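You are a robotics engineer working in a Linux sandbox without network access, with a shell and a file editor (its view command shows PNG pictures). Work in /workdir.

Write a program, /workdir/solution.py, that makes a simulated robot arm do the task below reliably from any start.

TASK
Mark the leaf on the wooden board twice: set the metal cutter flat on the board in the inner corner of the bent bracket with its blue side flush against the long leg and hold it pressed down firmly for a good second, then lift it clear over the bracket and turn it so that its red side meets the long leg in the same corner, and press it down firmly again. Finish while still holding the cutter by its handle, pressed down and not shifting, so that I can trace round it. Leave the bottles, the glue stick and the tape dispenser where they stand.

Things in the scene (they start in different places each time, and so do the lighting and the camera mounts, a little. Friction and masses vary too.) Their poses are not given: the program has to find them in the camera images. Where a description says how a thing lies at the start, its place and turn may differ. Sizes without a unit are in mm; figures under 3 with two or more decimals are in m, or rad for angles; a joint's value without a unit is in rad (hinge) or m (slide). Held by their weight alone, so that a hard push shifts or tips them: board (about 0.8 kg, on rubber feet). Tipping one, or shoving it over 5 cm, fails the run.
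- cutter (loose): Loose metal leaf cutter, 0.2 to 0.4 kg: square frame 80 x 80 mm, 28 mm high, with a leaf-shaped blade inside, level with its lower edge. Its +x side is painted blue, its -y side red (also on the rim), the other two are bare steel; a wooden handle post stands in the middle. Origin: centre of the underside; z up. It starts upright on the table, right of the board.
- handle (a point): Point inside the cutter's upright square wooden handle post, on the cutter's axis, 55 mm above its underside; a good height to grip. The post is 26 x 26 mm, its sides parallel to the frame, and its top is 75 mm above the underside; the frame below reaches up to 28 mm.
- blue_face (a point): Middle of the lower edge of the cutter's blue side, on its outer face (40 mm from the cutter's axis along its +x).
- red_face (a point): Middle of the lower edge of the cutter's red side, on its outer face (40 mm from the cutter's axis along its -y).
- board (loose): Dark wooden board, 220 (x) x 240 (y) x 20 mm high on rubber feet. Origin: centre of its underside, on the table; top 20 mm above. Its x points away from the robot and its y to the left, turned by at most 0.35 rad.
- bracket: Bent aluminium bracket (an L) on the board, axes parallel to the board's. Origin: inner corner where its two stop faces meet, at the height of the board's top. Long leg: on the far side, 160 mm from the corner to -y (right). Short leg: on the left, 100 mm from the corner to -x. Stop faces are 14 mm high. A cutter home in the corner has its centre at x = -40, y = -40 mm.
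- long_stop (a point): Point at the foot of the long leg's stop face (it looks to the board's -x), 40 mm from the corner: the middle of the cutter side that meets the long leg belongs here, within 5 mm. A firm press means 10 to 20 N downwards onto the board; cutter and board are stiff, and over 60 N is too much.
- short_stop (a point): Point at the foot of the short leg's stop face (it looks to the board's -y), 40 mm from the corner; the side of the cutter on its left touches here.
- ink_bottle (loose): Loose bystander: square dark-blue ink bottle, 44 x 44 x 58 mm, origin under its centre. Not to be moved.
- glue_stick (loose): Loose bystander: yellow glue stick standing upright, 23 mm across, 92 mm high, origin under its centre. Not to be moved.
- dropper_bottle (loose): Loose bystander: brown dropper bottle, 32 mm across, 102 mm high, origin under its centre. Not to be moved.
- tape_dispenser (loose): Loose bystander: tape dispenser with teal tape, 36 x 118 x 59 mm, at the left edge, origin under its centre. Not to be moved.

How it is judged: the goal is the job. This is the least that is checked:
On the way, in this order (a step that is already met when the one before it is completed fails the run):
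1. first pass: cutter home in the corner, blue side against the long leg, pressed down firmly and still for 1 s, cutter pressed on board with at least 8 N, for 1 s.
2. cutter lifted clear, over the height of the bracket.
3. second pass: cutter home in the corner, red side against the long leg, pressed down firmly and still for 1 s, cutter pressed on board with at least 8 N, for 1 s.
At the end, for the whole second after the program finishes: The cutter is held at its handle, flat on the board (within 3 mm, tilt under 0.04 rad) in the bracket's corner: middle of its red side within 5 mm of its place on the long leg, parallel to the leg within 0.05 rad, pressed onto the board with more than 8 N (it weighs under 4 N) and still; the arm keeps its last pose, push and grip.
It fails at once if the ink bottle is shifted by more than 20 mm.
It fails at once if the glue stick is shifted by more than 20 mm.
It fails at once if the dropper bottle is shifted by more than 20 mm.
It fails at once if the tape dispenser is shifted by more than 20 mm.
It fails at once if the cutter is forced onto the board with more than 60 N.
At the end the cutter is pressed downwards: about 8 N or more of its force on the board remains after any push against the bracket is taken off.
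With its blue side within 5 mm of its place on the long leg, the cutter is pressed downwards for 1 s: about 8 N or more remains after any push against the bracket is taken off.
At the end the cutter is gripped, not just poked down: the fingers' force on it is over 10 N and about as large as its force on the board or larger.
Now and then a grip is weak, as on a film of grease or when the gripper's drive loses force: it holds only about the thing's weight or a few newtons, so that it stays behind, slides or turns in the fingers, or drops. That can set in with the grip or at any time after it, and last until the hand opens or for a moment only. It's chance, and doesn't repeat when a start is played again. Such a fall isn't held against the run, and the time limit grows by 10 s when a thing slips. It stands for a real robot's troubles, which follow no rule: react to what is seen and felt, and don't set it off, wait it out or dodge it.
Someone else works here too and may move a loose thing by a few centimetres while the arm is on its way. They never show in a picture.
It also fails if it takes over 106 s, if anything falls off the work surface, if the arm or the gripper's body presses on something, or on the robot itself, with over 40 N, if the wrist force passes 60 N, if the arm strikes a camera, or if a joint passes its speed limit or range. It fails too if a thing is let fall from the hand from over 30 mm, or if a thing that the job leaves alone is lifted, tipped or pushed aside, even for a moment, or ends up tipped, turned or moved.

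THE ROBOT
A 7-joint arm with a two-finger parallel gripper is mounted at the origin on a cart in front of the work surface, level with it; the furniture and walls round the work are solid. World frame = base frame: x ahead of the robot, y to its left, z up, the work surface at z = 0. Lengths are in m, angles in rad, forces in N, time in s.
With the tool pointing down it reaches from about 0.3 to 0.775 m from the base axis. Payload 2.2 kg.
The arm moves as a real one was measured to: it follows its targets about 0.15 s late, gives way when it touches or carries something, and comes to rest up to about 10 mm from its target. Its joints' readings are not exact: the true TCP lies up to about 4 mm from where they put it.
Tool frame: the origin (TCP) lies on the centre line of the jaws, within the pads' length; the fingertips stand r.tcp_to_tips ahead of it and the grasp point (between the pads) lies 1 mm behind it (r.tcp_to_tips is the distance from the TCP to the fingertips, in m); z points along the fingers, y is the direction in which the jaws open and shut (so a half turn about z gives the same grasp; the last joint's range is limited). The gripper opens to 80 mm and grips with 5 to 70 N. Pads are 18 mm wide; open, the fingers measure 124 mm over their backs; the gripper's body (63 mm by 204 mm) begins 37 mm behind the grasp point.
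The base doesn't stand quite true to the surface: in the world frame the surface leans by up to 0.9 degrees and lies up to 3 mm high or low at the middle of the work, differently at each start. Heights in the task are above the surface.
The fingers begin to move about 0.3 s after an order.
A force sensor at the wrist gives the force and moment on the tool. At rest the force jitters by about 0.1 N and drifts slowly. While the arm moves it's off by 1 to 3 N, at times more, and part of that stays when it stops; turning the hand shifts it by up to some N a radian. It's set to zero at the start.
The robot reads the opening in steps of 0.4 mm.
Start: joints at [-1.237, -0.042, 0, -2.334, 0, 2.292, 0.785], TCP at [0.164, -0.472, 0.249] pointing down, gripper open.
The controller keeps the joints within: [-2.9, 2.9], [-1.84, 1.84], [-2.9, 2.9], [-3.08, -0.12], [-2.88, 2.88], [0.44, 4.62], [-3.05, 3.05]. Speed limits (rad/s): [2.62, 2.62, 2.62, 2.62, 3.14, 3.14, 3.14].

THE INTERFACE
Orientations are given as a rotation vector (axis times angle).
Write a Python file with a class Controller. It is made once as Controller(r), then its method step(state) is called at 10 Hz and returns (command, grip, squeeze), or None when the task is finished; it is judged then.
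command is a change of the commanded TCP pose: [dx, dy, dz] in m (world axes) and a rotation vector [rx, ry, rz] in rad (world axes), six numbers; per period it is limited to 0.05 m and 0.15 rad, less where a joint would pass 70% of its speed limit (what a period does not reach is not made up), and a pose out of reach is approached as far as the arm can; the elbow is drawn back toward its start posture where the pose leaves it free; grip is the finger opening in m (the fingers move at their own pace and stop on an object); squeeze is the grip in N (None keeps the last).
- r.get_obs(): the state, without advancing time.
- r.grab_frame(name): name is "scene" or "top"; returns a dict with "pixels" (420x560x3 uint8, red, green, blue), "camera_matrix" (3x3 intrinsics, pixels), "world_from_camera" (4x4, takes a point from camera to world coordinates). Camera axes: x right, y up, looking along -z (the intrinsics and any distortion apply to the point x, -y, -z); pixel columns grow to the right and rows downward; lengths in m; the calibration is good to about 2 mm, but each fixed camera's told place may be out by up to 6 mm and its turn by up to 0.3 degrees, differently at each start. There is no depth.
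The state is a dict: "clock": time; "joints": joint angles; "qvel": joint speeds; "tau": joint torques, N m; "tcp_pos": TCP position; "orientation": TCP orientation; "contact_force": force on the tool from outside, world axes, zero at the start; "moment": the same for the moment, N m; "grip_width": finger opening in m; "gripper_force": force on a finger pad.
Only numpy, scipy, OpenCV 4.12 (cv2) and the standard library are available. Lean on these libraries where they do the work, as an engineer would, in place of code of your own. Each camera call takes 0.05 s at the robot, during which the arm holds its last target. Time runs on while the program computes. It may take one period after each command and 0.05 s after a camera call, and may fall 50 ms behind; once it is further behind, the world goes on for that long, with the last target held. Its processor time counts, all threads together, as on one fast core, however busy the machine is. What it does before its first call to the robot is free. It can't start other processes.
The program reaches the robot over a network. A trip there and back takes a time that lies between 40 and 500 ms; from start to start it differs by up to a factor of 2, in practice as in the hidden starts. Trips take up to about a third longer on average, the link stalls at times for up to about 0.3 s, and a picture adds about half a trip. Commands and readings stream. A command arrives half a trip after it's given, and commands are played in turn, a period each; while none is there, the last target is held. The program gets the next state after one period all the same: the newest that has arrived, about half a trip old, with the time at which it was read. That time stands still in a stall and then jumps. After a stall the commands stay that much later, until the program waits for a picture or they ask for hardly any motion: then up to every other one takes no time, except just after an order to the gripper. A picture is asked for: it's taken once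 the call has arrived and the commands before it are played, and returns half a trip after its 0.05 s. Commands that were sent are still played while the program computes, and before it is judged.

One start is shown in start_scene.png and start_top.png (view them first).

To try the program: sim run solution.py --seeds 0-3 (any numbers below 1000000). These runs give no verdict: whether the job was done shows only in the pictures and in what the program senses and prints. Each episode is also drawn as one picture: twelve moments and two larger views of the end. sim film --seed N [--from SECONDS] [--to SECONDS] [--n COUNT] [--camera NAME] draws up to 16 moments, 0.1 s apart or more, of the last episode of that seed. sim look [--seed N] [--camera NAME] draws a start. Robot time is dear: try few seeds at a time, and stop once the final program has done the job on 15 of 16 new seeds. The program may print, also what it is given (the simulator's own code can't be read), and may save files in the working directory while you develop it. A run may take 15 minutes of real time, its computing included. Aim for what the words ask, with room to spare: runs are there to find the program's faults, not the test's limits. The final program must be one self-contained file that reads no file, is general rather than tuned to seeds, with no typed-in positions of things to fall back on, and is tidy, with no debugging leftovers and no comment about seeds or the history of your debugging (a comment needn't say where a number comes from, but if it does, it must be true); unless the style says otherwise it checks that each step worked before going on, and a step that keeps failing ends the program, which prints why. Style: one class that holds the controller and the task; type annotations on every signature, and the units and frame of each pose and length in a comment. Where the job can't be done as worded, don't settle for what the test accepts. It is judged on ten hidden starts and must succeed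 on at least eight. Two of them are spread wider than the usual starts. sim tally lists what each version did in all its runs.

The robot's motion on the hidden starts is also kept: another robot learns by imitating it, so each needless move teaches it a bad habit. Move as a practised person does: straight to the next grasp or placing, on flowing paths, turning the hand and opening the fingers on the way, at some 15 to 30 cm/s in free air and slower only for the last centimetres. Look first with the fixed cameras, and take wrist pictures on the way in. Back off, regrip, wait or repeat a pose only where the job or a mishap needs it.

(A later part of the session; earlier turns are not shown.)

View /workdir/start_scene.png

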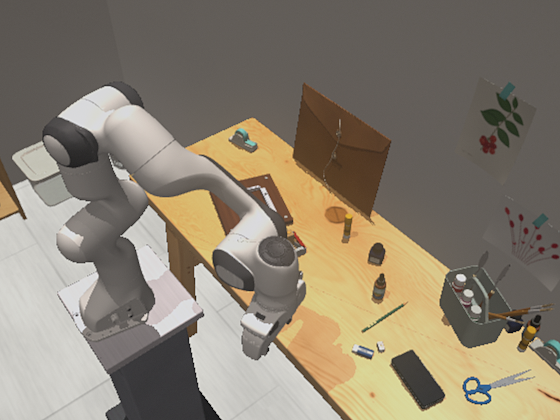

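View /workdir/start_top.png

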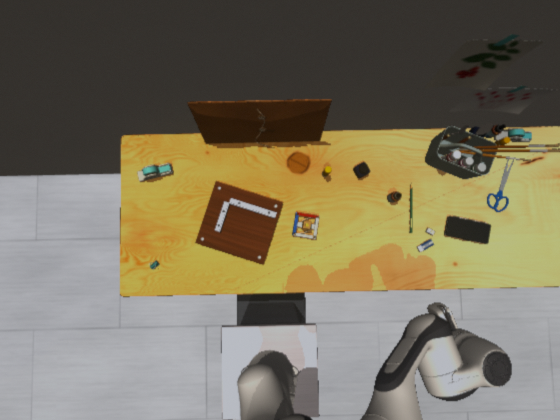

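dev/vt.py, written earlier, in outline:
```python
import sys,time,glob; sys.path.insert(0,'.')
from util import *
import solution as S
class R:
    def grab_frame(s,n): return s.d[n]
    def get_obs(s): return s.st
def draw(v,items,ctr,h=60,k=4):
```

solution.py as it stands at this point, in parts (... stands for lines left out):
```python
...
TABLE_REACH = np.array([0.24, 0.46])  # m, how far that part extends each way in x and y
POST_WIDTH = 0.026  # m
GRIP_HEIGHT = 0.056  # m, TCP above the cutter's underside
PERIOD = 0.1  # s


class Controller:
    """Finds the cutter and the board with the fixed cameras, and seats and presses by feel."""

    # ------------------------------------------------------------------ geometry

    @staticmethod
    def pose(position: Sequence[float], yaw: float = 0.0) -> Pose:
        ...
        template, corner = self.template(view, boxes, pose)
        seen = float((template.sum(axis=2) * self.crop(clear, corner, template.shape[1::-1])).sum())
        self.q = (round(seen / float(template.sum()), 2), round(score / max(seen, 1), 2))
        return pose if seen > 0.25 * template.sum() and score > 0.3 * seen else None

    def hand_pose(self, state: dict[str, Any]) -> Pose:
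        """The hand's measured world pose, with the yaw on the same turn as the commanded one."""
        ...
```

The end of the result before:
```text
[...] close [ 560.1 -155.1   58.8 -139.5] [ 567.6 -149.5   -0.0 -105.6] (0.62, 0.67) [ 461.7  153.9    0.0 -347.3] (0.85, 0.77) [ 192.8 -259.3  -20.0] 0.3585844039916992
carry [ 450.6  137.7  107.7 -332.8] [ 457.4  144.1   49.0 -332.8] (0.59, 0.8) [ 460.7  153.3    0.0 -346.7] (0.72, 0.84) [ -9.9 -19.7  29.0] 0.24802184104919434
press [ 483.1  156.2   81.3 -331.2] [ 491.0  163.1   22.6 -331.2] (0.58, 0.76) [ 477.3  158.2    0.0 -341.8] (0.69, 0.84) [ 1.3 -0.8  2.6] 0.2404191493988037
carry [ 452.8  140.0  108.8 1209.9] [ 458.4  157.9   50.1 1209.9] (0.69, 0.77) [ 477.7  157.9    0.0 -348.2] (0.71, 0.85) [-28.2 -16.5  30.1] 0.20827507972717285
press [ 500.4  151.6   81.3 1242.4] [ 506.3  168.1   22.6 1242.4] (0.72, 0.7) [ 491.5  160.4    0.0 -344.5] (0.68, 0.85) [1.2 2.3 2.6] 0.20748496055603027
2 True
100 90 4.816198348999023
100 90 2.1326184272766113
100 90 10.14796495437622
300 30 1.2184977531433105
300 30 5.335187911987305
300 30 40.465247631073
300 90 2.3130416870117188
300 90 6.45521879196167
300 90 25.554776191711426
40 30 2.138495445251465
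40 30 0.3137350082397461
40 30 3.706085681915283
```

```bash
cd /workdir; python3 - <<'E'
s=open('solution.py').read()
s=s.replace('''PERIOD = 0.1  # s
''','''SQUEEZE = 60.0  # N
OPENING = 0.070  # m, between the pads on the way to the handle
HOVER = 0.070  # m, TCP above the grip while the cutter is looked at
CLEARANCE = 0.042  # m, commanded height of the carried cutter's underside above the board
STAND_OFF = 0.006  # m, gap to both stop faces on the way down
LEAD = np.array([0.005, 0.005, -0.005])  # m, board frame: command past the corner that takes up the arm's give
SEAT_LOAD = np.array([3.8, 3.8, -7.0])  # N on the board, board frame, while sliding home
PRESS_LOAD = np.array([2.5, 2.5, -15.5])  # N on the board, board frame, while marking
STIFFNESS = np.array([1.0, 1.0, 1.6])  # N/m / 1000
HOLD_TIME = 1.4  # s
SPEED = 0.28  # m/s in free air
TURN_RATE = 1.3  # rad/s
PERIOD = 0.1  # s
''').replace("np.array([1.0, 1.0, 1.6])  # N/m / 1000","np.array([1000.0, 1000.0, 1600.0])  # N/m, of the arm at the TCP, board frame")
s=s.replace('''    # ------------------------------------------------------------------ geometry
''','''    def __init__(self, r: Any) -> None:
        cv2.setNumThreads(1)
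        self.robot = r
        self.task = self.mark_twice()
        self.state: dict[str, Any] = {}
        self.target = np.zeros(6)  # world pose commanded to the hand
        self.sent: Optional[Pose] = None  # world pose commanded in the last period
        self.opening = OPENING  # m, commanded
        self.board = np.zeros(6)  # world pose
        self.cutter = np.zeros(6)  # world pose in which it last stood
        self.bystanders = np.zeros((0, 3))  # m, world points on the things that stand about
        self.scene_shift: Optional[Pose] = None  # a world pose as the scene camera sees it, less the true one
        self.grip_height = GRIP_HEIGHT  # m, TCP above the held cutter's underside
        self.grip_yaw = 0.0  # rad, the held cutter's yaw less the hand's
        self.grip_pitch = 0.0  # rad, the hand's pitch at which the held cutter is level
        self.askew = False  # whether the cutter was picked up from a leaning pose
        self.free_force = np.zeros(3)  # N, world frame: wrist reading with the cutter in the air

    def step(self, state: dict[str, Any]) -> Optional[tuple[np.ndarray, float, float]]:
        """Advance the task by one period; return the change of pose, the opening (m) and the squeeze (N)."""
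        self.state = state
        if self.sent is None:
            self.target = self.hand_pose(state)
            self.sent = self.target.copy()
        try:
            next(self.task)
        except StopIteration:
            return None
        except RuntimeError as failure:
            print(f"Giving up: {failure}")
            return None
        turn = self.rotation(self.target) * self.rotation(self.sent).inv()
        command = np.r_[self.target[:3] - self.sent[:3], turn.as_rotvec()]
        self.sent = self.target.copy()
        return command, self.opening, SQUEEZE

    # ------------------------------------------------------------------ geometry
''')
s=s.replace('''        return pose if seen > 0.25 * template.sum() and score > 0.3 * seen else None
''','''        within_reach = np.all(np.abs(pose - guess)[:2] < 1.3 * reach)
        return pose if within_reach and seen > 0.3 * template.sum() and score > 0.25 * seen else None
''')
s+='''
    def resting_pose(self, cutter: Pose) -> Pose:
        """The world pose in which a cutter with this x, y and yaw lies on the table, board and bracket."""
        along = np.linspace(-0.036, 0.036, 37)  # m, cutter frame, on the middle of the walls
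        across = np.full_like(along, 0.036)
        rim = np.c_[np.r_[along, along, across, -across], np.r_[across, -across, along, along]]
        level = self.pose([*cutter[:2], 0], cutter[3])
        on_board = self.to_local(self.board, self.to_world(level, np.insert(rim, 2, 0, axis=1)))[:, :2]
        ground = np.max([np.all((on_board > low[:2]) & (on_board < high[:2]), axis=1) * high[2]
                         for low, high, _ in BOARD], axis=0)
        plane = linprog([0, 0, 1], -np.insert(rim, 2, 1, axis=1), -ground, bounds=[(-0.4, 0.4)] * 3).x
        return np.array([*cutter[:2], plane[2], cutter[3], np.arctan(plane[1]), -np.arctan(plane[0])])

    def find_bystanders(self, view: View) -> np.ndarray:
        """World points (m) on the dark bottles and the yellow glue stick, at the height of their tops."""
        red, green, blue = cv2.split(view["pixels"].astype(np.float32))
        odd = (np.maximum(red, green) < 60) | (blue < 0.15 * green)
        odd = odd * view["clear"] * self.unhidden(view, BOARD, self.board) * self.unhidden(view, CUTTER, self.cutter)
        rows, columns = np.nonzero(cv2.morphologyEx(odd, cv2.MORPH_OPEN, np.ones((3, 3), np.uint8)))
        points = self.unproject(view, np.c_[columns, rows], 0.09)
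        on_table = np.all(np.abs(points[:, :2] - TABLE_MIDDLE) < TABLE_REACH, axis=1)
        off_board = np.any(np.abs(self.to_local(self.board, points)[:, :2]) > 0.14, axis=1)
        return points[on_table & off_board]

    def survey(self) -> None:
        """Find the board, the cutter and the bystanders anywhere on the table, from above."""
        view = self.look("top")
        middle = self.pose([*TABLE_MIDDLE, 0])
        board = self.locate(view, BOARD, middle, TABLE_REACH, 0.52)
        if board is not None:
            self.board = board
        elif not self.board.any():
            raise RuntimeError("the board is not to be seen")
        cutter = self.locate(view, CUTTER, middle, TABLE_REACH, np.pi)
        if cutter is None:
            raise RuntimeError("no upright cutter is to be seen")
        self.cutter = self.settle(view, cutter, np.zeros(6))
        if not len(self.bystanders):
            self.bystanders = self.find_bystanders(view)

    def settle(self, view: View, cutter: Pose, shift: Pose) -> Pose:
        """Refine a loose cutter's world pose for what it lies on, in a view that is out by `shift`."""
        for _ in range(2):
            resting = self.resting_pose(cutter)
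            if np.allclose(resting, cutter, atol=0.004):
                break
            seen = self.locate(view, CUTTER, resting + shift, 0.03, 0.0)
            cutter = resting if seen is None else seen - shift
        return cutter

    def recheck_cutter(self) -> bool:
        """Look whether the cutter or the board has been moved since the survey; False if the cutter is gone."""
        view = self.look("scene")
        cutter = self.locate(view, CUTTER, self.cutter, 0.07, 0.52)
        if cutter is None:
            return False
        board = self.locate(view, BOARD, self.board, 0.07, 0.13, self.unhidden(view, CUTTER, cutter))
        if self.scene_shift is None:
            # Whichever thing has stayed put shows how the cameras disagree. Most of that is the slanted one's error.
            offsets = [cutter[:2] - self.cutter[:2]] + ([] if board is None else [board[:2] - self.board[:2]])
            offset = min(offsets, key=np.linalg.norm)
            self.scene_shift = self.pose([*(0.7 * offset), 0]) * (np.linalg.norm(offset) < 0.022)
        if board is not None:
            self.board = board - self.scene_shift
        cutter -= self.scene_shift
        if np.linalg.norm(cutter[:2] - self.cutter[:2]) < 0.012 and abs(cutter[3] - self.cutter[3]) < 0.1:
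            cutter[3] = self.cutter[3]  # the view from above shows the yaw better
        self.cutter = self.settle(view, cutter, self.scene_shift)
        return True

    def held_cutter(self, hand: Pose) -> Pose:
        """The cutter's world pose if it sits in the middle of the fingers of a hand at this world pose."""
        turn = self.rotation(hand) * Rotation.from_euler("YZ", [-self.grip_pitch, self.grip_yaw])
        return np.r_[hand[:3] - turn.apply([0, 0, self.grip_height]), turn.as_euler("ZXY")]

    def sight_corner(self, reach: float) -> Optional[np.ndarray]:
        """The way (m, world x, y) from the held cutter to its home, both taken from the same picture."""
        view = self.look("scene")
        expected = self.held_cutter(view["hand"])
        cutter = self.locate(view, CUTTER, expected + self.scene_shift, 0.025, 0.0)
        if cutter is None:
            return None
        board = self.locate(view, BOARD, self.board + self.scene_shift, reach, 2 * reach,
                            self.unhidden(view, CUTTER, cutter))
        if board is None:
            return None
        self.board = board - self.scene_shift
        return (self.to_world(board, HOME) - cutter[:3])[:2]

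    # ------------------------------------------------------------------ feeling

    def holding(self) -> bool:
        """Whether the handle is between the pads."""
        return abs(self.state["grip_width"] - POST_WIDTH) < 0.004

    def firm_grip(self) -> bool:
        """Whether the handle is between the pads, and they squeeze it as ordered."""
        return self.holding() and self.state["gripper_force"] > 0.6 * SQUEEZE

    def load(self) -> np.ndarray:
        """The force (N, board frame) that the hand puts on whatever it or the cutter touches."""
        return self.rotation(self.board).inv().apply(self.free_force - self.state["contact_force"])

    def seated_height(self) -> float:
        """The world height (m) of the TCP when the held cutter stands on the board."""
        return self.board[2] + HOME[2] + self.grip_height

    # ------------------------------------------------------------------ moving

    @staticmethod
    def wait(seconds: float, until: Callable[[], bool] = lambda: False) -> Steps:
        """Keep still for a time (s), or until a condition holds; return whether it does."""
        for _ in range(round(seconds / PERIOD)):
            if until():
                return True
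            yield
        return until()

    @staticmethod
    def duration(change: Pose, speed: float = SPEED) -> float:
        """The time (s) for a change of world pose at a top speed (m/s), with speeding up and slowing down."""
        cruise = max(np.linalg.norm(change[:3]) / speed, np.linalg.norm(change[3:]) / TURN_RATE)
        return cruise + min(0.6, max(cruise, 0.3))

    def glide(self, legs: list[tuple[Pose, float, float]], stop: Callable[[], bool] = lambda: False) -> Steps:
        """Blend legs of (change of world pose, start s, duration s) into one move; False if stopped early."""
        times = np.arange(PERIOD / 2, max(start + span for _, start, span in legs), PERIOD)
        changes = np.zeros((len(times), 6))
        for change, start, span in legs:
            ramp = np.minimum(times - start, start + span - times) / min(0.6, span / 2)
            pace = np.sin(np.pi / 2 * np.clip(ramp, 0, 1)) ** 2
            changes += np.outer(pace / pace.sum(), change)
        for change in changes:
            if stop():
                return False
            self.target = self.target + change
            yield
        return True

    def travel(self, goal: Pose, height: float = 0.0, stop: Callable[[], bool] = lambda: False) -> Steps:
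        """Move the hand to a world pose, rising to a world height (m) first if it is lower; False if stopped."""
        if height <= self.target[2] + 0.005:
            way = goal - self.target
            return (yield from self.glide([(way, 0.0, self.duration(way))], stop))
        rise = self.pose([0, 0, height - self.target[2]])
        fall = self.pose([0, 0, goal[2] - height])
        way = goal - self.target - rise - fall
        rising, crossing, falling = self.duration(rise, 0.2), self.duration(way), self.duration(fall, 0.2)
        start = 0.55 * rising
        return (yield from self.glide([(rise, 0.0, rising), (way, start, crossing),
                                       (fall, start + max(crossing - falling, crossing / 2), falling)], stop))

    def bear(self, load: np.ndarray, tolerance: np.ndarray) -> Steps:
        """Work up to a load on the board (N, board frame) and come to rest; return "ok", "weak" or "stuck"."""
        # A reading answers the command given about six periods before it, so corrections start from that one.
        commands = deque([self.target[:3].copy()], maxlen=6)
        places: deque[np.ndarray] = deque(maxlen=4)
        clock, touch = -1.0, -np.inf
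        for _ in range(70):
            if self.state["clock"] > clock:
                clock, place, felt = self.state["clock"], self.state["tcp_pos"], self.load()
                if felt[2] < -2.5:
                    touch = max(touch, place[2])
                if not self.firm_grip() or place[2] < max(touch - 0.005, self.seated_height() - 0.009):
                    return "weak"
                places.append(place)
                still = len(places) == places.maxlen and np.ptp(places, axis=0).max() < 0.0005
                if still and np.all((load - felt) * np.sign(load) < tolerance):
                    return "ok"
                wanted = commands[0] + self.rotation(self.board).apply((load - felt) / STIFFNESS)
                self.target[:3] += np.clip(0.6 * (wanted - self.target[:3]), -0.002, 0.002)
                commands.append(self.target[:3].copy())
            yield
        return "stuck"

    # ------------------------------------------------------------------ planning

    @staticmethod
    def wrist_excess(position: np.ndarray, yaw: float) -> float:
        """By how much (rad) the last joint would leave its safe range at a world position (m) and hand yaw."""
        return max(abs(np.pi / 4 + np.arctan2(position[1], position[0]) - yaw) - 2.7, 0.0)

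    def placing_yaw(self, start: float, grip_yaw: float, quarter: int) -> tuple[float, float]:
        """The hand's yaw (rad) for pass `quarter` (0 or 1) when turning from `start`, and its cost (rad)."""
        nearest = start + self.wrap(self.board[3] + quarter * np.pi / 2 - grip_yaw - start)
        costs = {yaw: abs(yaw - start) + 100 * sum(self.wrist_excess(self.board, yaw + later * np.pi / 2)
                                                   for later in range(2 - quarter))
                 for yaw in nearest + 2 * np.pi * np.arange(-1, 2)}
        return min(costs.items(), key=lambda item: item[1])

    def body_room(self, hand: Pose) -> float:
        """The level gap (m) between the gripper's body at a world pose and the nearest bystander."""
        outside = np.abs(self.to_local(hand, self.bystanders)[:, :2]) - HAND_BODY[1][:2]
        return float(outside.max(axis=1).min(initial=1.0))

    def plan_grasp(self, quarter: int) -> Pose:
        """The hand's world pose on the handle that spares the bystanders and needs the least turning."""
        def grasp(sides: int) -> Pose:
            turn = self.rotation(self.cutter) * Rotation.from_euler("Z", sides * np.pi / 2)
            hand = np.r_[self.to_world(self.cutter, [0, 0, GRIP_HEIGHT]), turn.as_euler("ZXY")]
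            hand[3] += 2 * np.pi * np.round((self.cutter[3] + sides * np.pi / 2 - hand[3]) / (2 * np.pi))
            return hand

        def cost(hand: Pose) -> float:
            return (abs(hand[3] - self.target[3]) + 100 * self.wrist_excess(hand, hand[3])
                    + self.placing_yaw(hand[3], self.cutter[3] - hand[3], quarter)[1]
                    + 300 * max(0.025 - self.body_room(hand), 0.0))

        return min(map(grasp, range(-6, 7)), key=cost)

    def carrying_height(self, goal: Pose) -> float:
        """The world height (m) of the TCP at which the cutter passes everything on its way to a world pose."""
        path = np.linspace(self.target[:2], goal[:2], 30)
        gap = np.linalg.norm(path[:, None] - self.bystanders[:, :2], axis=2).min(initial=1.0)
        return goal[2] if gap > 0.075 else max(goal[2], self.grip_height + 0.125)

    # ------------------------------------------------------------------ the task

    def close_on_handle(self, cutter: Pose) -> Steps:
        """Grip the cutter that lies at a world pose, and note how it sits in the hand; False if it is missed."""
        for _ in range(3):
            self.opening = 0.0
            yield from self.wait(0.5)
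            yield from self.wait(1.6, lambda: self.firm_grip() or self.state["grip_width"] < 0.02)
            if self.firm_grip():
                hand = self.hand_pose(self.state)
                axis = self.rotation(hand).inv().apply(self.rotation(cutter).apply([0, 0, 1]))
                self.grip_pitch = -np.arctan2(axis[0], axis[2])
                self.grip_yaw = np.round((cutter[3] - hand[3]) / (np.pi / 2)) * np.pi / 2
                self.grip_height = self.to_local(cutter, hand[:3])[2]
                self.askew = np.abs(cutter[4:]).max() > 0.03
                return True
            if not self.holding():
                break
            print("The grip is weak: gripping again.")
            yield from self.release(POST_WIDTH + 0.016)
        return False

    def release(self, opening: float) -> Steps:
        """Open the fingers to a width (m) and wait until they are off the handle."""
        self.opening = opening
        yield from self.wait(2.0, lambda: self.state["grip_width"] > POST_WIDTH + 0.008)

    def search_again(self) -> Steps:
        """Swing the arm aside, so that the top camera sees where the cutter has got to."""
        self.opening = OPENING
        bearing = np.arctan2(self.cutter[1], self.cutter[0])
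        bearing -= np.copysign(0.85, bearing + 0.1)
        aside = self.pose([0.42 * np.cos(bearing), 0.42 * np.sin(bearing), 0.19], self.target[3])
        aside[3] = np.clip(aside[3], bearing - 1.5, bearing + 3.0)
        yield from self.travel(aside, aside[2])
        yield from self.wait(0.2)
        self.survey()

    def pick_up(self, quarter: int) -> Steps:
        """Take the cutter by its handle, in a grip that suits the passes from `quarter` on."""
        for _ in range(4):
            self.opening = OPENING
            above = self.plan_grasp(quarter) + self.pose([0, 0, HOVER])
            yield from self.travel(above, above[2])
            if not self.recheck_cutter():
                print("The cutter is not where it was: looking for it.")
                yield from self.search_again()
                continue
            grasp = self.plan_grasp(quarter)
            if self.body_room(grasp) < 0.01:
                grasp[2] += 0.008
            # On the way down the joints' friction leaves the hand about 5 mm short of its reach.
            grasp[:2] *= 1 + 0.005 / np.linalg.norm(grasp[:2])
            down = self.pose([0, 0, grasp[2] - self.target[2]])
            over = grasp - self.target - down
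            aligning = self.duration(over)
            self.free_force = self.state["contact_force"]
            arrived = yield from self.glide([(over, 0.0, aligning), (down, max(aligning - 0.4, 0.0), 0.9)],
                                            lambda: self.load()[2] < -8)
            if arrived and (yield from self.close_on_handle(self.cutter)):
                return
            print("Missed the handle: trying again.")
            yield from self.release(OPENING)
        raise RuntimeError("the cutter's handle could not be gripped")

    def carry(self, quarter: int) -> Steps:
        """Lift the cutter clear and bring it over the corner, turned for its pass; False if it is lost."""
        yaw, _ = self.placing_yaw(self.target[3], self.grip_yaw, quarter)
        above = self.to_world(self.board, HOME + [-STAND_OFF, -STAND_OFF, self.grip_height + CLEARANCE])
        goal = np.r_[above, yaw, 0.0, self.grip_pitch]
        yield from self.travel(goal, self.carrying_height(goal), lambda: not self.holding())
        return not (yield from self.wait(0.2, lambda: not self.holding()))

    def set_down(self, quarter: int, stand_off: float) -> Steps:
        """Lower the cutter `stand_off` (m) from the stops and slide it home; return "ok", "high" or "unseen"."""
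        way = self.sight_corner(0.06)
        if way is None:
            return "unseen"
        hand = self.hand_pose(self.state)
        self.free_force = self.state["contact_force"]
        to_world = self.rotation(self.board).apply
        inwards = self.pose(to_world([stand_off + LEAD[0], stand_off + LEAD[1], 0]))
        over = self.pose([*(hand[:2] + way - self.target[:2]), 0] - to_world([stand_off, stand_off, 0]),
                         self.placing_yaw(self.target[3], self.grip_yaw, quarter)[0] - self.target[3])
        down = self.pose([0, 0, self.seated_height() + LEAD[2] - self.target[2]])
        aligning = self.duration(over, 0.1)
        start = max(aligning - 0.4, 0.0)
        landed = yield from self.glide([(over, 0.0, aligning), (down, start, 1.0), (inwards, start + 0.8, 0.8)],
                                       self.stands_high)
        return "ok" if landed else "high"

    def stands_high(self) -> bool:
        """Whether the cutter bears on something well above the board."""
        return self.load()[2] < -4 and self.state["tcp_pos"][2] > self.seated_height() + 0.008

    def regrip(self) -> Steps:
        """Let go of the cutter standing on the board and grip it afresh at the right height; False if missed."""
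        hand = self.hand_pose(self.state)
        cutter = self.pose([*hand[:2], self.board[2] + HOME[2]], hand[3] + self.grip_yaw)
        self.opening = POST_WIDTH + 0.016
        unload = self.pose(hand[:3] - self.target[:3])
        yield from self.glide([(unload, 0.0, 0.4)])
        yield from self.release(self.opening)
        lift = cutter[2] + GRIP_HEIGHT - hand[2]
        yield from self.travel(self.pose([*hand[:2], hand[2] + lift + 0.004 * (lift > 0)], self.target[3]))
        return (yield from self.close_on_handle(cutter))

    def hold(self) -> Steps:
        """Keep the press, and see and feel that it is good; return "ok", "weak" or "off"."""
        since, place = self.state["clock"], self.state["tcp_pos"]
        way = self.sight_corner(0.015)
        self.gap = way
        if way is not None and np.abs(self.rotation(self.board).inv().apply([*way, 0])).max() > 0.005:
            return "off"
        while self.firm_grip() and self.load()[2] < -10 and np.linalg.norm(self.state["tcp_pos"] - place) < 0.002:
            if self.state["clock"] - since > HOLD_TIME:
                return "ok"
            yield
        return "weak"

    def press(self, needs_regrip: bool) -> Steps:
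        """Seat the cutter against both stops and hold it pressed down; return whether that worked."""
        for _ in range(4):
            if needs_regrip and not (yield from self.regrip()):
                return False
            outcome = yield from self.bear(SEAT_LOAD, np.array([0.9, 0.9, 3.5]))
            if outcome == "ok" and self.stands_high():
                return False
            if outcome == "ok":
                outcome = yield from self.bear(PRESS_LOAD, np.array([1.5, 1.5, 3.0]))
            if outcome == "ok":
                outcome = yield from self.hold()
            if outcome != "weak" or not self.holding():
                return outcome == "ok"
            print("The cutter slips in the fingers: gripping again.")
            needs_regrip = True
        return False

    def recover(self, quarter: int) -> Steps:
        """Pick up a cutter that has left the fingers."""
        print("The cutter is lost: fetching it.")
        lost_at = self.held_cutter(self.hand_pose(self.state))
        stayed = (np.linalg.norm(lost_at[:2] - self.cutter[:2]) < 0.03
                  and abs(self.wrap(lost_at[3] - self.cutter[3])) < 0.25)
        if not stayed:
            self.cutter = lost_at
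            yield from self.search_again()
        yield from self.pick_up(quarter)

    def mark(self, quarter: int) -> Steps:
        """Make the pass with the cutter turned by `quarter` quarter turns from the board: 0 blue, 1 red."""
        stood_high = False
        for _ in range(5):
            if not self.holding():
                yield from self.recover(quarter)
            if not (yield from self.carry(quarter)):
                continue
            outcome = yield from self.set_down(quarter, STAND_OFF * (2.5 if stood_high else 1))
            # Landing high twice, the second time well clear of the bracket, means it has slid in the fingers.
            if outcome == "ok" or (outcome == "high" and stood_high):
                pressed = yield from self.press(self.askew or outcome == "high")
                self.cutter = self.pose(self.to_world(self.board, HOME), self.target[3] + self.grip_yaw)
                if pressed:
                    self.board[2] += self.state["tcp_pos"][2] - self.seated_height()
                    return
            stood_high = self.stands_high()
            print(f"Pass {quarter + 1} did not seat: trying again.")
        raise RuntimeError(f"the cutter could not be seated and pressed in pass {quarter + 1}")

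    def mark_twice(self) -> Steps:
        """The whole task. It ends with the cutter still gripped and pressed down."""
        self.survey()
        yield from self.pick_up(0)
        for quarter, side in enumerate(("blue", "red")):
            yield from self.mark(quarter)
            print(f"Marked with the {side} side against the long leg, pressing with {-self.load()[2]:.0f} N.")
'''
open('solution.py','w').write(s)
E
cat > dev/wrap.py <<'E'

# ---- development logging
import pickle as _pk, time as _t
_Base=Controller
class Controller(_Base):
    def __init__(s,r):
        super().__init__(r); s.log=[]; s.views=[]; s.key=None; s.m0=np.zeros(3); s.ev={}
    def phase(s):
        g=s.task; n=[]
        while g is not None and hasattr(g,'gi_code'): n.append(g.gi_code.co_name); g=g.gi_yieldfrom
        return '/'.join(n[1:])
    def look(s,cam):
        v=super().look(cam); s.views.append(dict(cam=cam,state=s.state,fits=[],**{k:v[k] for k in ('pixels','camera_matrix','world_from_camera','hand','clear')}))
        if s.key is None: s.key=int(v['pixels'].sum()); print('key',s.key)
        return v
    def locate(s,v,b,g,*a,**k):
        p=super().locate(v,b,g,*a,**k); s.views[-1]['fits'].append((b is BOARD,g.copy(),None if p is None else p.copy()))
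        if p is None: print('unseen',b is BOARD,s.state['clock'])
        return p
    def set_down(s,*a):
        s.fresh=True
        return (yield from super().set_down(*a))
    def sight_corner(s,reach):
        w=super().sight_corner(reach)
        if reach>.03: s.m0=s.state['moment']
        else:
            F=s.state['contact_force']-s.free_force; M=s.state['moment']-s.m0; L=.165
            cop=s.rotation(s.board).inv().apply([(-L*F[0]-M[1])/F[2],(M[0]-L*F[1])/F[2],0]); h=s.hand_pose(s.state); c=s.held_cutter(h)
            print('t %.1f'%s.state['clock'],'gap',None if w is None else (s.rotation(s.board).inv().apply([*w,0])[:2]*1e3).round(1),'load',s.load().round(1),'cop',(cop[:2]*1e3).round(),'dz %.1f'%((h[2]-s.seated_height())*1e3),'yaw %.3f'%s.wrap(c[3]-s.board[3],np.pi/2),'tilt',c[4:].round(3),'q7 %.2f'%s.state['joints'][6])
        return w
    def close_on_handle(s,c):
        ok=yield from super().close_on_handle(c); h=s.hand_pose(s.state)
        print('t %.1f'%s.state['clock'],'grip',ok,'hand-cutter',(s.rotation(h).inv().apply(h[:3]-c[:3])*1e3).round(1),'pitch %.3f'%s.grip_pitch,'shift',(s.scene_shift[:2]*1e3).round(1),'room %.0f'%(s.body_room(h)*1e3),'cutter',c.round(3))
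        return ok
    def inject(s,out): return out
    def step(s,st):
        out=super().step(st)
        s.log.append((s.phase(),s.target.copy(),s.hand_pose(s.state),s.state,s.load(),s.opening))
        if out is None or len(s.log)%100==0:
            if out is None: print('end load',s.load().round(1))
            if out is None or len(s.log)>400: _pk.dump((s.log,s.views,s.bystanders),open(f'/workdir/data/run_{s.key}.pkl','wb'))
        return out and s.inject(out)
E
cat > dev/run.sh <<'E'
#!/bin/bash
cd /workdir; cat solution.py dev/wrap.py $2 > dev/logged.py; sim run dev/logged.py --seeds $1 > last.log; cat last.log >> all.log
python3 - <<'P'
import re,os
t=open('last.log').read()
for s,k in re.findall(r'seed (\d+): (?:.*\n){1,4}?\s+key (\d+)',t):
    if os.path.exists(f'data/run_{k}.pkl'): os.rename(f'data/run_{k}.pkl',f'data/run{s}.pkl')
print(re.sub(r'\s+(key \d+|printed:)','',t).replace('peaks (forces smoothed over 0.04 s; joint_speed as a share of its limit)',''))
P
E
chmod +x dev/run.sh
cat > dev/show.py <<'E'
import pickle,sys,numpy as np
np.set_printoptions(precision=1,suppress=True,linewidth=200,floatmode='fixed')
log,views,by=pickle.load(open(f'data/run{sys.argv[1]}.pkl','rb')); a,b=map(float,sys.argv[2:4]); k=int(sys.argv[4]) if len(sys.argv)>4 else 1
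for ph,t,h,st,l,o in log[::k]:
    if a<=st['clock']<=b: print('%.2f'%st['clock'],ph[-18:],h[:3]*1e3,(t-h)[:3]*1e3,((t-h)[3:]*1e3).astype(int),l,'%.0f %.0f'%(st['grip_width']*1e3,st['gripper_force']))
E
cat > dev/fits.py <<'E'
from vt import *
rows=[]
for sd in sys.argv[1:]:
    log,views,by=pickle.load(open(f'data/run{sd}.pkl','rb')); o=[]
    for v in views:
        v['pixels']=v['pixels'].copy()
        if v['cam']=='top':
            for u in c.project(v,by).round().astype(int): v['pixels'][u[1],u[0]]=(255,0,255)
        ctr=[p if p is not None else g for b,g,p in v['fits'] if not b][-1][:3]
        o.append(draw(v,[(S.BOARD if b else S.CUTTER,p) for b,g,p in v['fits']],ctr,52,3))
    while len(o)%6: o.append(o[0]*0)
    rows+=[np.hstack(o[i:i+6]) for i in range(0,len(o),6)]
cv2.imwrite('v.png',np.vstack(rows))
E
dev/run.sh 0-1; python3 dev/show.py 1 3 17; python3 dev/fits.py 0 1
```

View /workdir/v.png

```text
seed 0: ran (30.9 s, 1.1 s of it while the program computed)
  : {'wrist_N': 16.15, 'joint_speed': 0.4}
    t 5.8 grip True hand-cutter [-1.  -2.1 56.6] pitch 0.017 shift [-0.7  3.4] room 77 cutter [ 0.567 -0.155 -0.    -0.152  0.     0.   ]
    t 11.8 gap [-1.3  1.5] load [  4.4   4.6 -13.5] cop [-38.  12.] dz 2.5 yaw -0.003 tilt [-0.006 -0.003] q7 1.47
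    Marked with the blue side against the long leg, pressing with 14 N.
    t 22.0 gap [-1.4 -5. ] load [  2.7   2.9 -14.1] cop [-14.   7.] dz -0.1 yaw -0.001 tilt [-0.004  0.002] q7 -0.08
    Pass 2 did not seat: trying again.
    t 28.3 gap [-1.5 -2.1] load [  3.7   3.7 -13.8] cop [-27.   6.] dz -0.2 yaw -0.002 tilt [-0.003  0.001] q7 -0.08
    Marked with the red side against the long leg, pressing with 14 N.
    end load [  3.5   3.7 -13.6]
seed 1: ran (24.59 s, 1.08 s of it while the program computed)
  : {'wrist_N': 14.28, 'joint_speed': 0.41}
    unseen True 2.8917
    t 5.2 grip True hand-cutter [-0.6 -1.4 56.9] pitch 0.013 shift [ 7.7 -1.2] room 167 cutter [ 0.374 -0.223  0.     1.524  0.     0.   ]
    t 13.2 gap [-3. -2.] load [  5.    2.8 -14.1] cop [-31.  -3.] dz -1.7 yaw 0.001 tilt [-0.011  0.002] q7 2.49
    Marked with the blue side against the long leg, pressing with 15 N.
    t 22.0 gap [-1.3 -2. ] load [  4.1   2.8 -13. ] cop [-17.  17.] dz 0.3 yaw -0.003 tilt [-0.002  0.008] q7 0.95
    Marked with the red side against the long leg, pressing with 14 N.
    end load [  4.    2.8 -13.9]
seed 0 drawn, picture: /workdir/pics/film_17_0.png
seed 1 drawn, picture: /workdir/pics/film_17_1.png
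2 run

3.27 pick_up/glide [ 367.0 -219.2  128.5] [ 9.6 -5.2 -6.8] [ 21 -11  -8] [-0.1  0.0  0.2] 70 0
3.37 pick_up/glide [ 367.0 -219.2  128.5] [ 11.7  -6.1 -16.0] [ 21 -11  -8] [ 0.0  0.1 -0.1] 70 0
3.46 pick_up/glide [ 367.0 -219.2  128.5] [ 11.7  -6.1 -29.7] [ 21 -11  -8] [ 0.1  0.3 -0.0] 70 0
3.56 pick_up/glide [ 367.0 -219.3  128.5] [ 11.7  -6.0 -45.3] [ 21 -10  -8] [0.1 0.2 0.3] 70 0
3.66 pick_up/glide [ 367.7 -219.9  128.6] [ 11.1  -5.5 -59.1] [19 -9 -8] [0.4 0.0 0.5] 70 0
3.76 pick_up/glide [ 369.9 -220.8  127.0] [  8.8  -4.5 -66.6] [14 -8 -6] [-0.6  0.3 -0.1] 70 0
3.85 pick_up/glide [ 371.4 -221.3  120.8] [  7.4  -4.0 -64.4] [ 6 -8 -6] [-0.9 -0.2 -0.1] 70 0
3.95 pick_up/glide [ 370.9 -221.4  108.2] [  7.8  -4.0 -52.2] [  0 -11  -7] [1.6 0.2 2.1] 70 0
4.06 ose_on_handle/wait [ 370.0 -221.2   90.7] [  8.7  -4.1 -34.7] [ -2 -14 -10] [-1.0 -0.5 -0.1] 70 0
4.16 ose_on_handle/wait [ 370.1 -221.3   75.2] [  8.6  -4.1 -19.2] [ -3 -17 -11] [-0.4  0.1  0.0] 70 0
4.26 ose_on_handle/wait [ 371.2 -221.7   63.6] [ 7.6 -3.7 -7.6] [ -3 -19 -11] [0.1 1.1 0.9] 70 0
4.36 ose_on_handle/wait [ 372.7 -222.4   57.7] [ 6.1 -2.9 -1.7] [ -3 -19 -10] [-0.6  0.4  0.2] 70 0
4.47 ose_on_handle/wait [ 374.1 -223.2   56.7] [ 4.6 -2.1 -0.7] [ -3 -18 -10] [-0.0 -0.1  0.1] 70 0
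4.56 ose_on_handle/wait [ 375.0 -223.6   57.1] [ 3.8 -1.7 -1.1] [ -4 -16  -9] [-0.3  0.2 -0.0] 70 0
4.65 ose_on_handle/wait [ 375.1 -223.7   57.2] [ 3.6 -1.6 -1.2] [ -5 -15  -9] [-0.1  0.5  0.0] 68 0
4.74 ose_on_handle/wait [ 375.0 -223.8   57.1] [ 3.7 -1.5 -1.1] [ -6 -14 -10] [-0.3  0.4  0.1] 61 0
4.86 ose_on_handle/wait [ 374.9 -223.9   57.0] [ 3.9 -1.4 -1.0] [ -6 -13 -11] [-0.1 -0.1  0.1] 49 0
4.97 ose_on_handle/wait [ 374.8 -224.1   56.9] [ 4.0 -1.2 -0.9] [ -6 -12 -11] [0.5 0.8 0.5] 39 0
5.06 ose_on_handle/wait [ 374.5 -224.7   56.9] [ 4.2 -0.7 -0.9] [ -6 -11 -12] [0.3 0.7 0.3] 29 0
5.16 carry/travel/glide [ 374.5 -224.8   56.9] [ 4.3 -0.5  0.3] [ -6 -10 -12] [ 0.8  0.3 -0.9] 26 60
5.25 carry/travel/glide [ 374.5 -224.8   56.9] [ 4.2 -0.5  9.6] [ -6  -9 -13] [ 1.4 -0.8 -2.9] 26 60
5.36 carry/travel/glide [ 374.6 -224.8   56.9] [ 4.2 -0.5 27.6] [ -7  -8 -13] [ 1.3 -0.9 -3.7] 26 60
5.46 carry/travel/glide [ 374.6 -224.9   56.9] [ 4.1 -0.5 47.0] [ -8  -7 -13] [ 1.2 -0.7 -3.6] 26 60
5.57 carry/travel/glide [ 374.7 -224.9   56.9] [ 4.7  1.5 59.1] [-13  -7 -14] [ 0.7 -0.7 -3.1] 26 60
5.66 carry/travel/glide [ 375.1 -224.9   57.1] [ 6.9  8.3 61.8] [-29  -6 -13] [ 0.4 -0.2  2.4] 26 60
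5.76 carry/travel/glide [ 376.8 -225.6   59.0] [10.3 22.3 59.9] [-59  -5  -8] [ 0.5 -1.1  5.7] 26 60
5.86 carry/travel/glide [ 380.5 -228.5   68.8] [14.1 45.1 50.1] [-101    1    4] [-0.4  0.4  5.1] 26 60
5.96 carry/travel/glide [ 383.2 -231.5   86.5] [20.7 72.7 32.4] [-158    7   10] [1.3 0.5 5.0] 26 60
6.06 carry/travel/glide [ 385.2 -231.3  105.1] [28.6 98.7 13.8] [-220   11   11] [0.1 2.4 0.6] 26 60
6.16 carry/travel/glide [ 386.3 -224.1  115.3] [ 37.4 117.7   3.6] [-285   10   11] [-0.3  1.3  2.3] 26 60
6.26 carry/travel/glide [ 388.8 -209.1  115.8] [ 44.8 128.8   3.1] [-333    7    8] [0.5 0.4 1.6] 26 60
6.36 carry/travel/glide [ 394.8 -187.3  113.1] [ 48.7 133.2   5.8] [-363    2    2] [ 1.1 -0.2  4.8] 26 60
6.46 carry/travel/glide [ 404.6 -161.2  112.3] [ 48.9 133.4   6.6] [-378    0    1] [0.3 0.7 5.0] 26 60
6.57 carry/travel/glide [ 415.5 -130.7  112.5] [ 47.8 129.1   6.4] [-380   -1    2] [ 0.4 -0.7  3.0] 26 60
6.64 carry/travel/glide [ 421.8 -109.8  112.7] [ 51.5 134.3   6.2] [-398   -2    3] [1.0 1.0 3.9] 26 60
6.76 carry/travel/glide [431.4 -78.8 114.5] [ 51.8 129.6   4.4] [-386   -4    9] [-0.4  0.8  3.0] 26 60
6.86 carry/travel/glide [440.0 -53.1 117.3] [ 53.1 130.0   1.6] [-384   -7   15] [-0.6 -1.0  4.1] 26 60
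6.96 carry/travel/glide [448.5 -27.0 119.6] [ 54.4 130.2  -0.7] [-382  -12   17] [ 2.6 -1.5  3.1] 26 60
7.06 carry/travel/glide [457.4  -0.7 120.7] [ 55.4 130.0  -1.8] [-380  -17   16] [0.3 1.0 4.4] 26 60
7.17 carry/travel/glide [467.4  27.6 120.9] [ 55.4 127.9  -2.0] [-373  -20   13] [ 0.7 -1.2  3.9] 26 60
7.25 carry/travel/glide [475.3  49.1 120.7] [ 57.4 132.6  -1.9] [-383  -22   10] [0.5 1.8 4.2] 26 60
7.36 carry/travel/glide [485.5  77.4 120.7] [ 56.8 129.9  -1.8] [-375  -24    6] [3.0 0.6 2.6] 26 60
7.46 carry/travel/glide [494.9 104.0 120.9] [ 55.7 125.2  -2.0] [-364  -26    1] [-0.5  2.1  1.5] 26 60
7.56 carry/travel/glide [504.0 130.7 121.2] [ 52.6 114.4  -2.3] [-338  -27   -3] [1.8 1.5 4.4] 26 60
7.66 carry/travel/glide [513.3 156.6 121.5] [46.8 97.6 -2.6] [-294  -27   -8] [2.8 2.5 2.5] 26 60
7.76 carry/travel/glide [522.6 182.0 121.6] [38.8 75.6 -2.7] [-237  -26  -13] [1.5 4.2 1.1] 26 60
7.86 carry/travel/glide [531.8 206.7 121.4] [29.7 51.3 -2.5] [-173  -24  -18] [ 1.5 -0.0  4.2] 26 60
7.97 mark/carry/wait [540.8 230.1 120.6] [20.7 27.8 -1.7] [-113  -21  -20] [-0.7 -0.1  3.1] 26 60
8.06 mark/carry/wait [547.0 244.7 119.3] [14.5 13.3 -0.4] [-72 -17 -19] [ 0.8 -2.1  3.6] 26 60
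8.57 own/set_down/glide [558.2 253.8 115.6] [3.6 3.5 3.1] [-13  -7  -5] [0.0 0.0 0.0] 26 60
8.78 own/set_down/glide [557.9 254.4 115.5] [ 5.9 -1.0  1.4] [-14  -7  -4] [ 0.1 -0.3  0.1] 26 60
8.87 own/set_down/glide [557.9 254.3 115.5] [ 8.0 -5.0 -3.1] [-15  -7  -4] [ 0.2 -0.2 -0.3] 26 60
8.97 own/set_down/glide [558.0 254.2 115.5] [  8.3  -5.6 -10.5] [-15  -7  -4] [ 0.3 -0.3  0.1] 26 60
9.07 own/set_down/glide [558.1 253.9 115.5] [  8.2  -5.4 -19.5] [-15  -7  -3] [ 0.3 -0.2 -0.2] 26 60
9.18 own/set_down/glide [558.8 252.4 115.3] [  7.5  -3.8 -28.6] [-13  -7  -1] [-0.3 -0.7 -0.5] 26 60
9.28 own/set_down/glide [560.0 248.8 114.3] [  6.3  -0.2 -35.2] [-8 -6  0] [-0.2 -0.9 -0.8] 26 60
9.38 own/set_down/glide [560.6 243.6 110.0] [  5.7   5.0 -35.8] [0 0 4] [ 0.9  0.3 -0.7] 26 60
9.47 own/set_down/glide [559.4 241.2 103.7] [  7.0   7.4 -31.6] [ 1 10  5] [ 0.4  0.3 -0.2] 26 60
9.56 own/set_down/glide [557.7 240.9  96.6] [  9.2   8.8 -24.7] [ 1 20  6] [-0.6 -0.6 -0.8] 26 60
9.68 own/set_down/glide [556.5 241.7  85.7] [ 11.5  10.3 -13.8] [ 0 26  7] [-0.5 -0.0  0.3] 26 60
9.78 own/set_down/glide [556.7 242.1  77.3] [13.1 13.2 -5.4] [ 0 27  7] [ 0.3  0.0 -0.4] 26 60
9.88 own/set_down/glide [558.6 242.6  76.1] [12.9 16.0 -4.2] [ 0 23  8] [ 1.7 -0.3 -6.9] 26 60
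9.97 own/set_down/glide [559.2 242.8  76.1] [13.6 18.3 -4.2] [ 0 22  9] [ 1.2  0.1 -4.3] 26 60
10.07 own/set_down/glide [559.6 243.4  76.1] [13.7 18.9 -4.2] [ 0 21  9] [ 0.7  0.7 -4.1] 26 60
10.17 own/set_down/glide [560.6 244.9  76.0] [12.8 17.5 -4.1] [ 0 19  9] [ 0.9  0.4 -4.6] 26 60
10.28 mark/press/bear [562.4 248.3  75.9] [12.3 16.0 -5.1] [-2 16  8] [ 0.7  1.5 -4.0] 26 60
10.37 mark/press/bear [564.2 251.7  75.7] [11.0 13.8 -5.3] [-4 12  7] [ 0.6  0.7 -4.3] 26 60
10.47 mark/press/bear [566.1 254.8  75.6] [ 9.3 11.4 -5.3] [-5  9  7] [ 0.5  0.4 -4.4] 26 60
10.57 mark/press/bear [567.4 256.4  75.5] [ 8.0 10.3 -5.3] [-6  7  7] [ 0.6 -0.0 -4.1] 26 60
10.68 mark/press/bear [568.1 257.1  75.4] [ 6.9  9.5 -5.1] [-5  6  7] [ 1.2  0.4 -4.8] 26 60
10.78 mark/press/bear [569.0 258.0  75.4] [ 5.9  8.6 -4.7] [-5  4  7] [ 1.2  0.2 -5.3] 26 60
10.88 mark/press/bear [569.9 259.1  75.3] [ 5.9  8.5 -5.0] [-5  3  7] [ 1.2  0.5 -6.1] 26 60
10.97 mark/press/bear [570.3 259.3  75.3] [ 6.0  8.8 -4.9] [-5  2  8] [ 1.6  1.4 -7.0] 26 60
11.07 mark/press/bear [570.3 259.3  75.3] [ 6.1  9.2 -4.8] [-4  2  8] [ 2.0  1.6 -7.3] 26 60
11.17 mark/press/bear [570.3 259.4  75.3] [ 6.3  9.5 -4.9] [-4  2  9] [ 1.8  1.9 -7.4] 26 60
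11.27 mark/press/bear [570.4 259.4  75.4] [ 6.1  9.5 -5.2] [-3  2  9] [ 1.8  1.8 -6.4] 26 60
11.38 mark/press/bear [570.6 259.4  75.4] [ 6.0  9.4 -5.1] [-3  2  9] [ 1.4  2.2 -6.5] 26 60
11.47 mark/press/bear [571.1 259.6  75.4] [ 5.9  9.5 -5.3] [-2  1 10] [ 1.9  2.7 -6.4] 26 60
11.57 mark/press/bear [571.4 259.7  75.4] [ 5.5  9.4 -4.9] [-1  1 10] [ 2.8  2.9 -7.5] 26 60
11.68 mark/press/bear [571.4 259.7  75.3] [ 5.4  9.5 -4.3] [-1  1 10] [ 3.2  3.3 -8.4] 26 60
11.78 mark/press/bear [571.4 259.7  75.3] [ 4.9  8.9 -6.3] [-1  1 11] [ 3.7  3.0 -9.1] 26 60
11.88 mark/press/bear [571.5 259.7  75.3] [ 4.3  8.5 -7.4] [ 0  1 11] [ 4.4  3.2 -9.5] 26 60
11.98 mark/press/bear [571.4 259.8  75.3] [ 4.1  8.2 -8.0] [ 0  1 11] [ 4.2  3.5 -9.0] 26 60
12.07 mark/press/bear [571.5 259.8  75.3] [ 3.9  8.1 -8.4] [ 0  1 11] [ 4.5  3.3 -8.7] 26 60
12.18 mark/press/bear [571.4 259.7  75.3] [ 3.7  8.1 -8.3] [ 0  1 11] [ 4.6  3.2 -9.2] 26 60
12.27 mark/press/bear [571.4 259.7  75.3] [ 3.8  8.2 -8.1] [ 0  1 11] [ 4.4  3.1 -9.6] 26 60
12.37 mark/press/bear [571.4 259.7  75.3] [ 3.3  8.0 -9.0] [ 0  1 11] [  4.6   2.9 -10.3] 26 60
12.47 mark/press/bear [571.4 259.7  75.3] [ 2.8  7.6 -9.6] [ 0  1 11] [  4.7   3.0 -11.1] 26 60
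12.57 mark/press/bear [571.4 259.7  75.3] [  2.4   7.3 -10.0] [ 0  1 11] [  4.8   3.0 -11.7] 26 60
12.68 mark/press/bear [571.4 259.7  75.2] [  2.3   7.1 -10.2] [ 0  1 11] [  4.6   3.1 -12.1] 26 60
13.18 mark/press/hold [571.4 259.7  75.2] [  2.3   7.1 -10.2] [ 0  1 11] [  5.0   2.8 -14.1] 26 60
13.39 mark/press/hold [571.4 259.7  75.2] [  2.3   7.1 -10.2] [ 0  1 11] [  5.0   2.8 -14.2] 26 60
13.50 mark/press/hold [571.4 259.7  75.2] [  2.3   7.1 -10.2] [ 0  1 11] [  5.2   3.0 -14.3] 26 60
13.60 mark/press/hold [571.4 259.7  75.2] [  2.3   7.1 -10.2] [ 0  1 11] [  5.0   2.9 -14.4] 26 60
13.71 mark/press/hold [571.4 259.7  75.2] [  2.3   7.1 -10.2] [ 0  1 11] [  5.1   3.0 -14.3] 26 60
13.80 mark/press/hold [571.4 259.7  75.2] [  2.3   7.1 -10.2] [ 0  1 11] [  5.1   2.8 -14.6] 26 60
13.91 mark/press/hold [571.4 259.7  75.2] [  2.3   7.1 -10.1] [ 0  1 11] [  5.1   3.1 -14.8] 26 60
14.00 mark/press/hold [571.4 259.7  75.2] [  2.3   7.1 -10.1] [ 0  1 11] [  5.1   2.9 -15.1] 26 60
14.10 mark/press/hold [571.4 259.7  75.1] [  2.3   7.1 -10.1] [ 0  1 11] [  5.5   2.7 -15.4] 26 60
14.20 carry/travel/glide [571.3 259.7  75.1] [ 2.3  7.1 -8.7] [ 0  2 11] [  5.2   2.9 -15.5] 26 60
14.31 carry/travel/glide [571.4 259.7  75.1] [2.3 7.1 1.6] [ 0  2 11] [  5.2   2.9 -16.0] 26 60
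14.41 carry/travel/glide [571.3 259.7  75.1] [ 2.3  7.1 19.7] [ 0  2 11] [  5.6   2.9 -15.8] 26 60
14.50 carry/travel/glide [571.4 259.7  75.1] [ 2.3  7.1 35.7] [ 0  2 11] [  5.5   2.8 -16.1] 26 60
14.60 carry/travel/glide [571.3 259.7  75.1] [ 2.2  7.0 42.0] [17  2 11] [  5.6   3.0 -16.4] 26 60
14.71 carry/travel/glide [571.5 259.7  75.4] [ 1.7  6.6 41.8] [63  1 11] [ 4.0  2.7 -8.2] 26 60
14.80 carry/travel/glide [571.6 260.0  76.2] [ 0.9  5.8 41.0] [142   1  10] [2.4 2.2 1.9] 26 60
14.88 carry/travel/glide [572.3 260.5  80.4] [-0.7  4.6 36.7] [251   3  11] [2.9 1.8 1.5] 26 60
15.00 carry/travel/glide [574.6 262.4  96.1] [-4.0  1.8 21.0] [377   0  11] [-0.5  1.1 -1.4] 26 60
15.10 carry/travel/glide [576.8 264.5 110.3] [-7.3 -1.1  6.8] [495 -10  10] [ 0.2  0.5 -2.4] 26 60
15.19 carry/travel/glide [576.6 264.6 115.2] [-8.1 -2.1  1.9] [593  -9  11] [ 0.2  0.2 -0.8] 26 60
15.30 carry/travel/glide [574.6 263.8 113.5] [-7.1 -2.2  3.7] [655  -4  12] [ 0.2 -1.1  0.7] 26 60
15.40 carry/travel/glide [572.0 263.6 111.4] [-5.7 -2.9  5.7] [693   0   9] [-0.8  0.2 -0.5] 26 60
15.49 carry/travel/glide [570.7 264.1 110.6] [-5.4 -4.2  6.5] [722   1   4] [-0.2 -0.3 -0.2] 26 60
15.60 carry/travel/glide [570.2 263.7 110.3] [-6.0 -4.6  6.8] [720   0   1] [ 0.1 -0.5  0.1] 26 60
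15.71 carry/travel/glide [569.8 262.5 109.9] [-6.7 -4.3  7.2] [712   0   0] [ 0.1 -0.8  0.7] 26 60
15.81 carry/travel/glide [569.2 261.6 109.4] [-7.0 -4.2  7.7] [699   0   0] [-1.5 -1.0  0.8] 26 60
15.90 carry/travel/glide [568.5 261.0 109.0] [-6.9 -4.2  8.1] [667  -1   0] [-1.2 -0.7  1.0] 26 60
16.00 carry/travel/glide [567.7 260.5 108.6] [-6.5 -4.1  8.5] [591  -2  -1] [-1.4  0.2 -0.5] 26 60
16.10 carry/travel/glide [566.9 260.0 108.2] [-5.9 -3.7  8.9] [484  -2  -1] [ 0.1 -0.9  0.7] 26 60
16.20 carry/travel/glide [566.1 259.2 108.0] [-5.2 -3.0  9.1] [361  -3  -1] [-0.3 -2.5 -0.1] 26 60
16.31 mark/carry/wait [565.2 258.4 108.0] [-4.3 -2.1  9.2] [238  -5  -1] [-1.8 -2.6 -0.3] 26 60
16.40 mark/carry/wait [564.6 257.8 108.1] [-3.7 -1.5  9.0] [154  -6  -1] [-1.4 -2.2 -0.3] 26 60
16.92 own/set_down/glide [563.3 257.0 108.7] [-2.0 -1.3  8.2] [18 -7 -1] [0.0 0.0 0.0] 26 60
```

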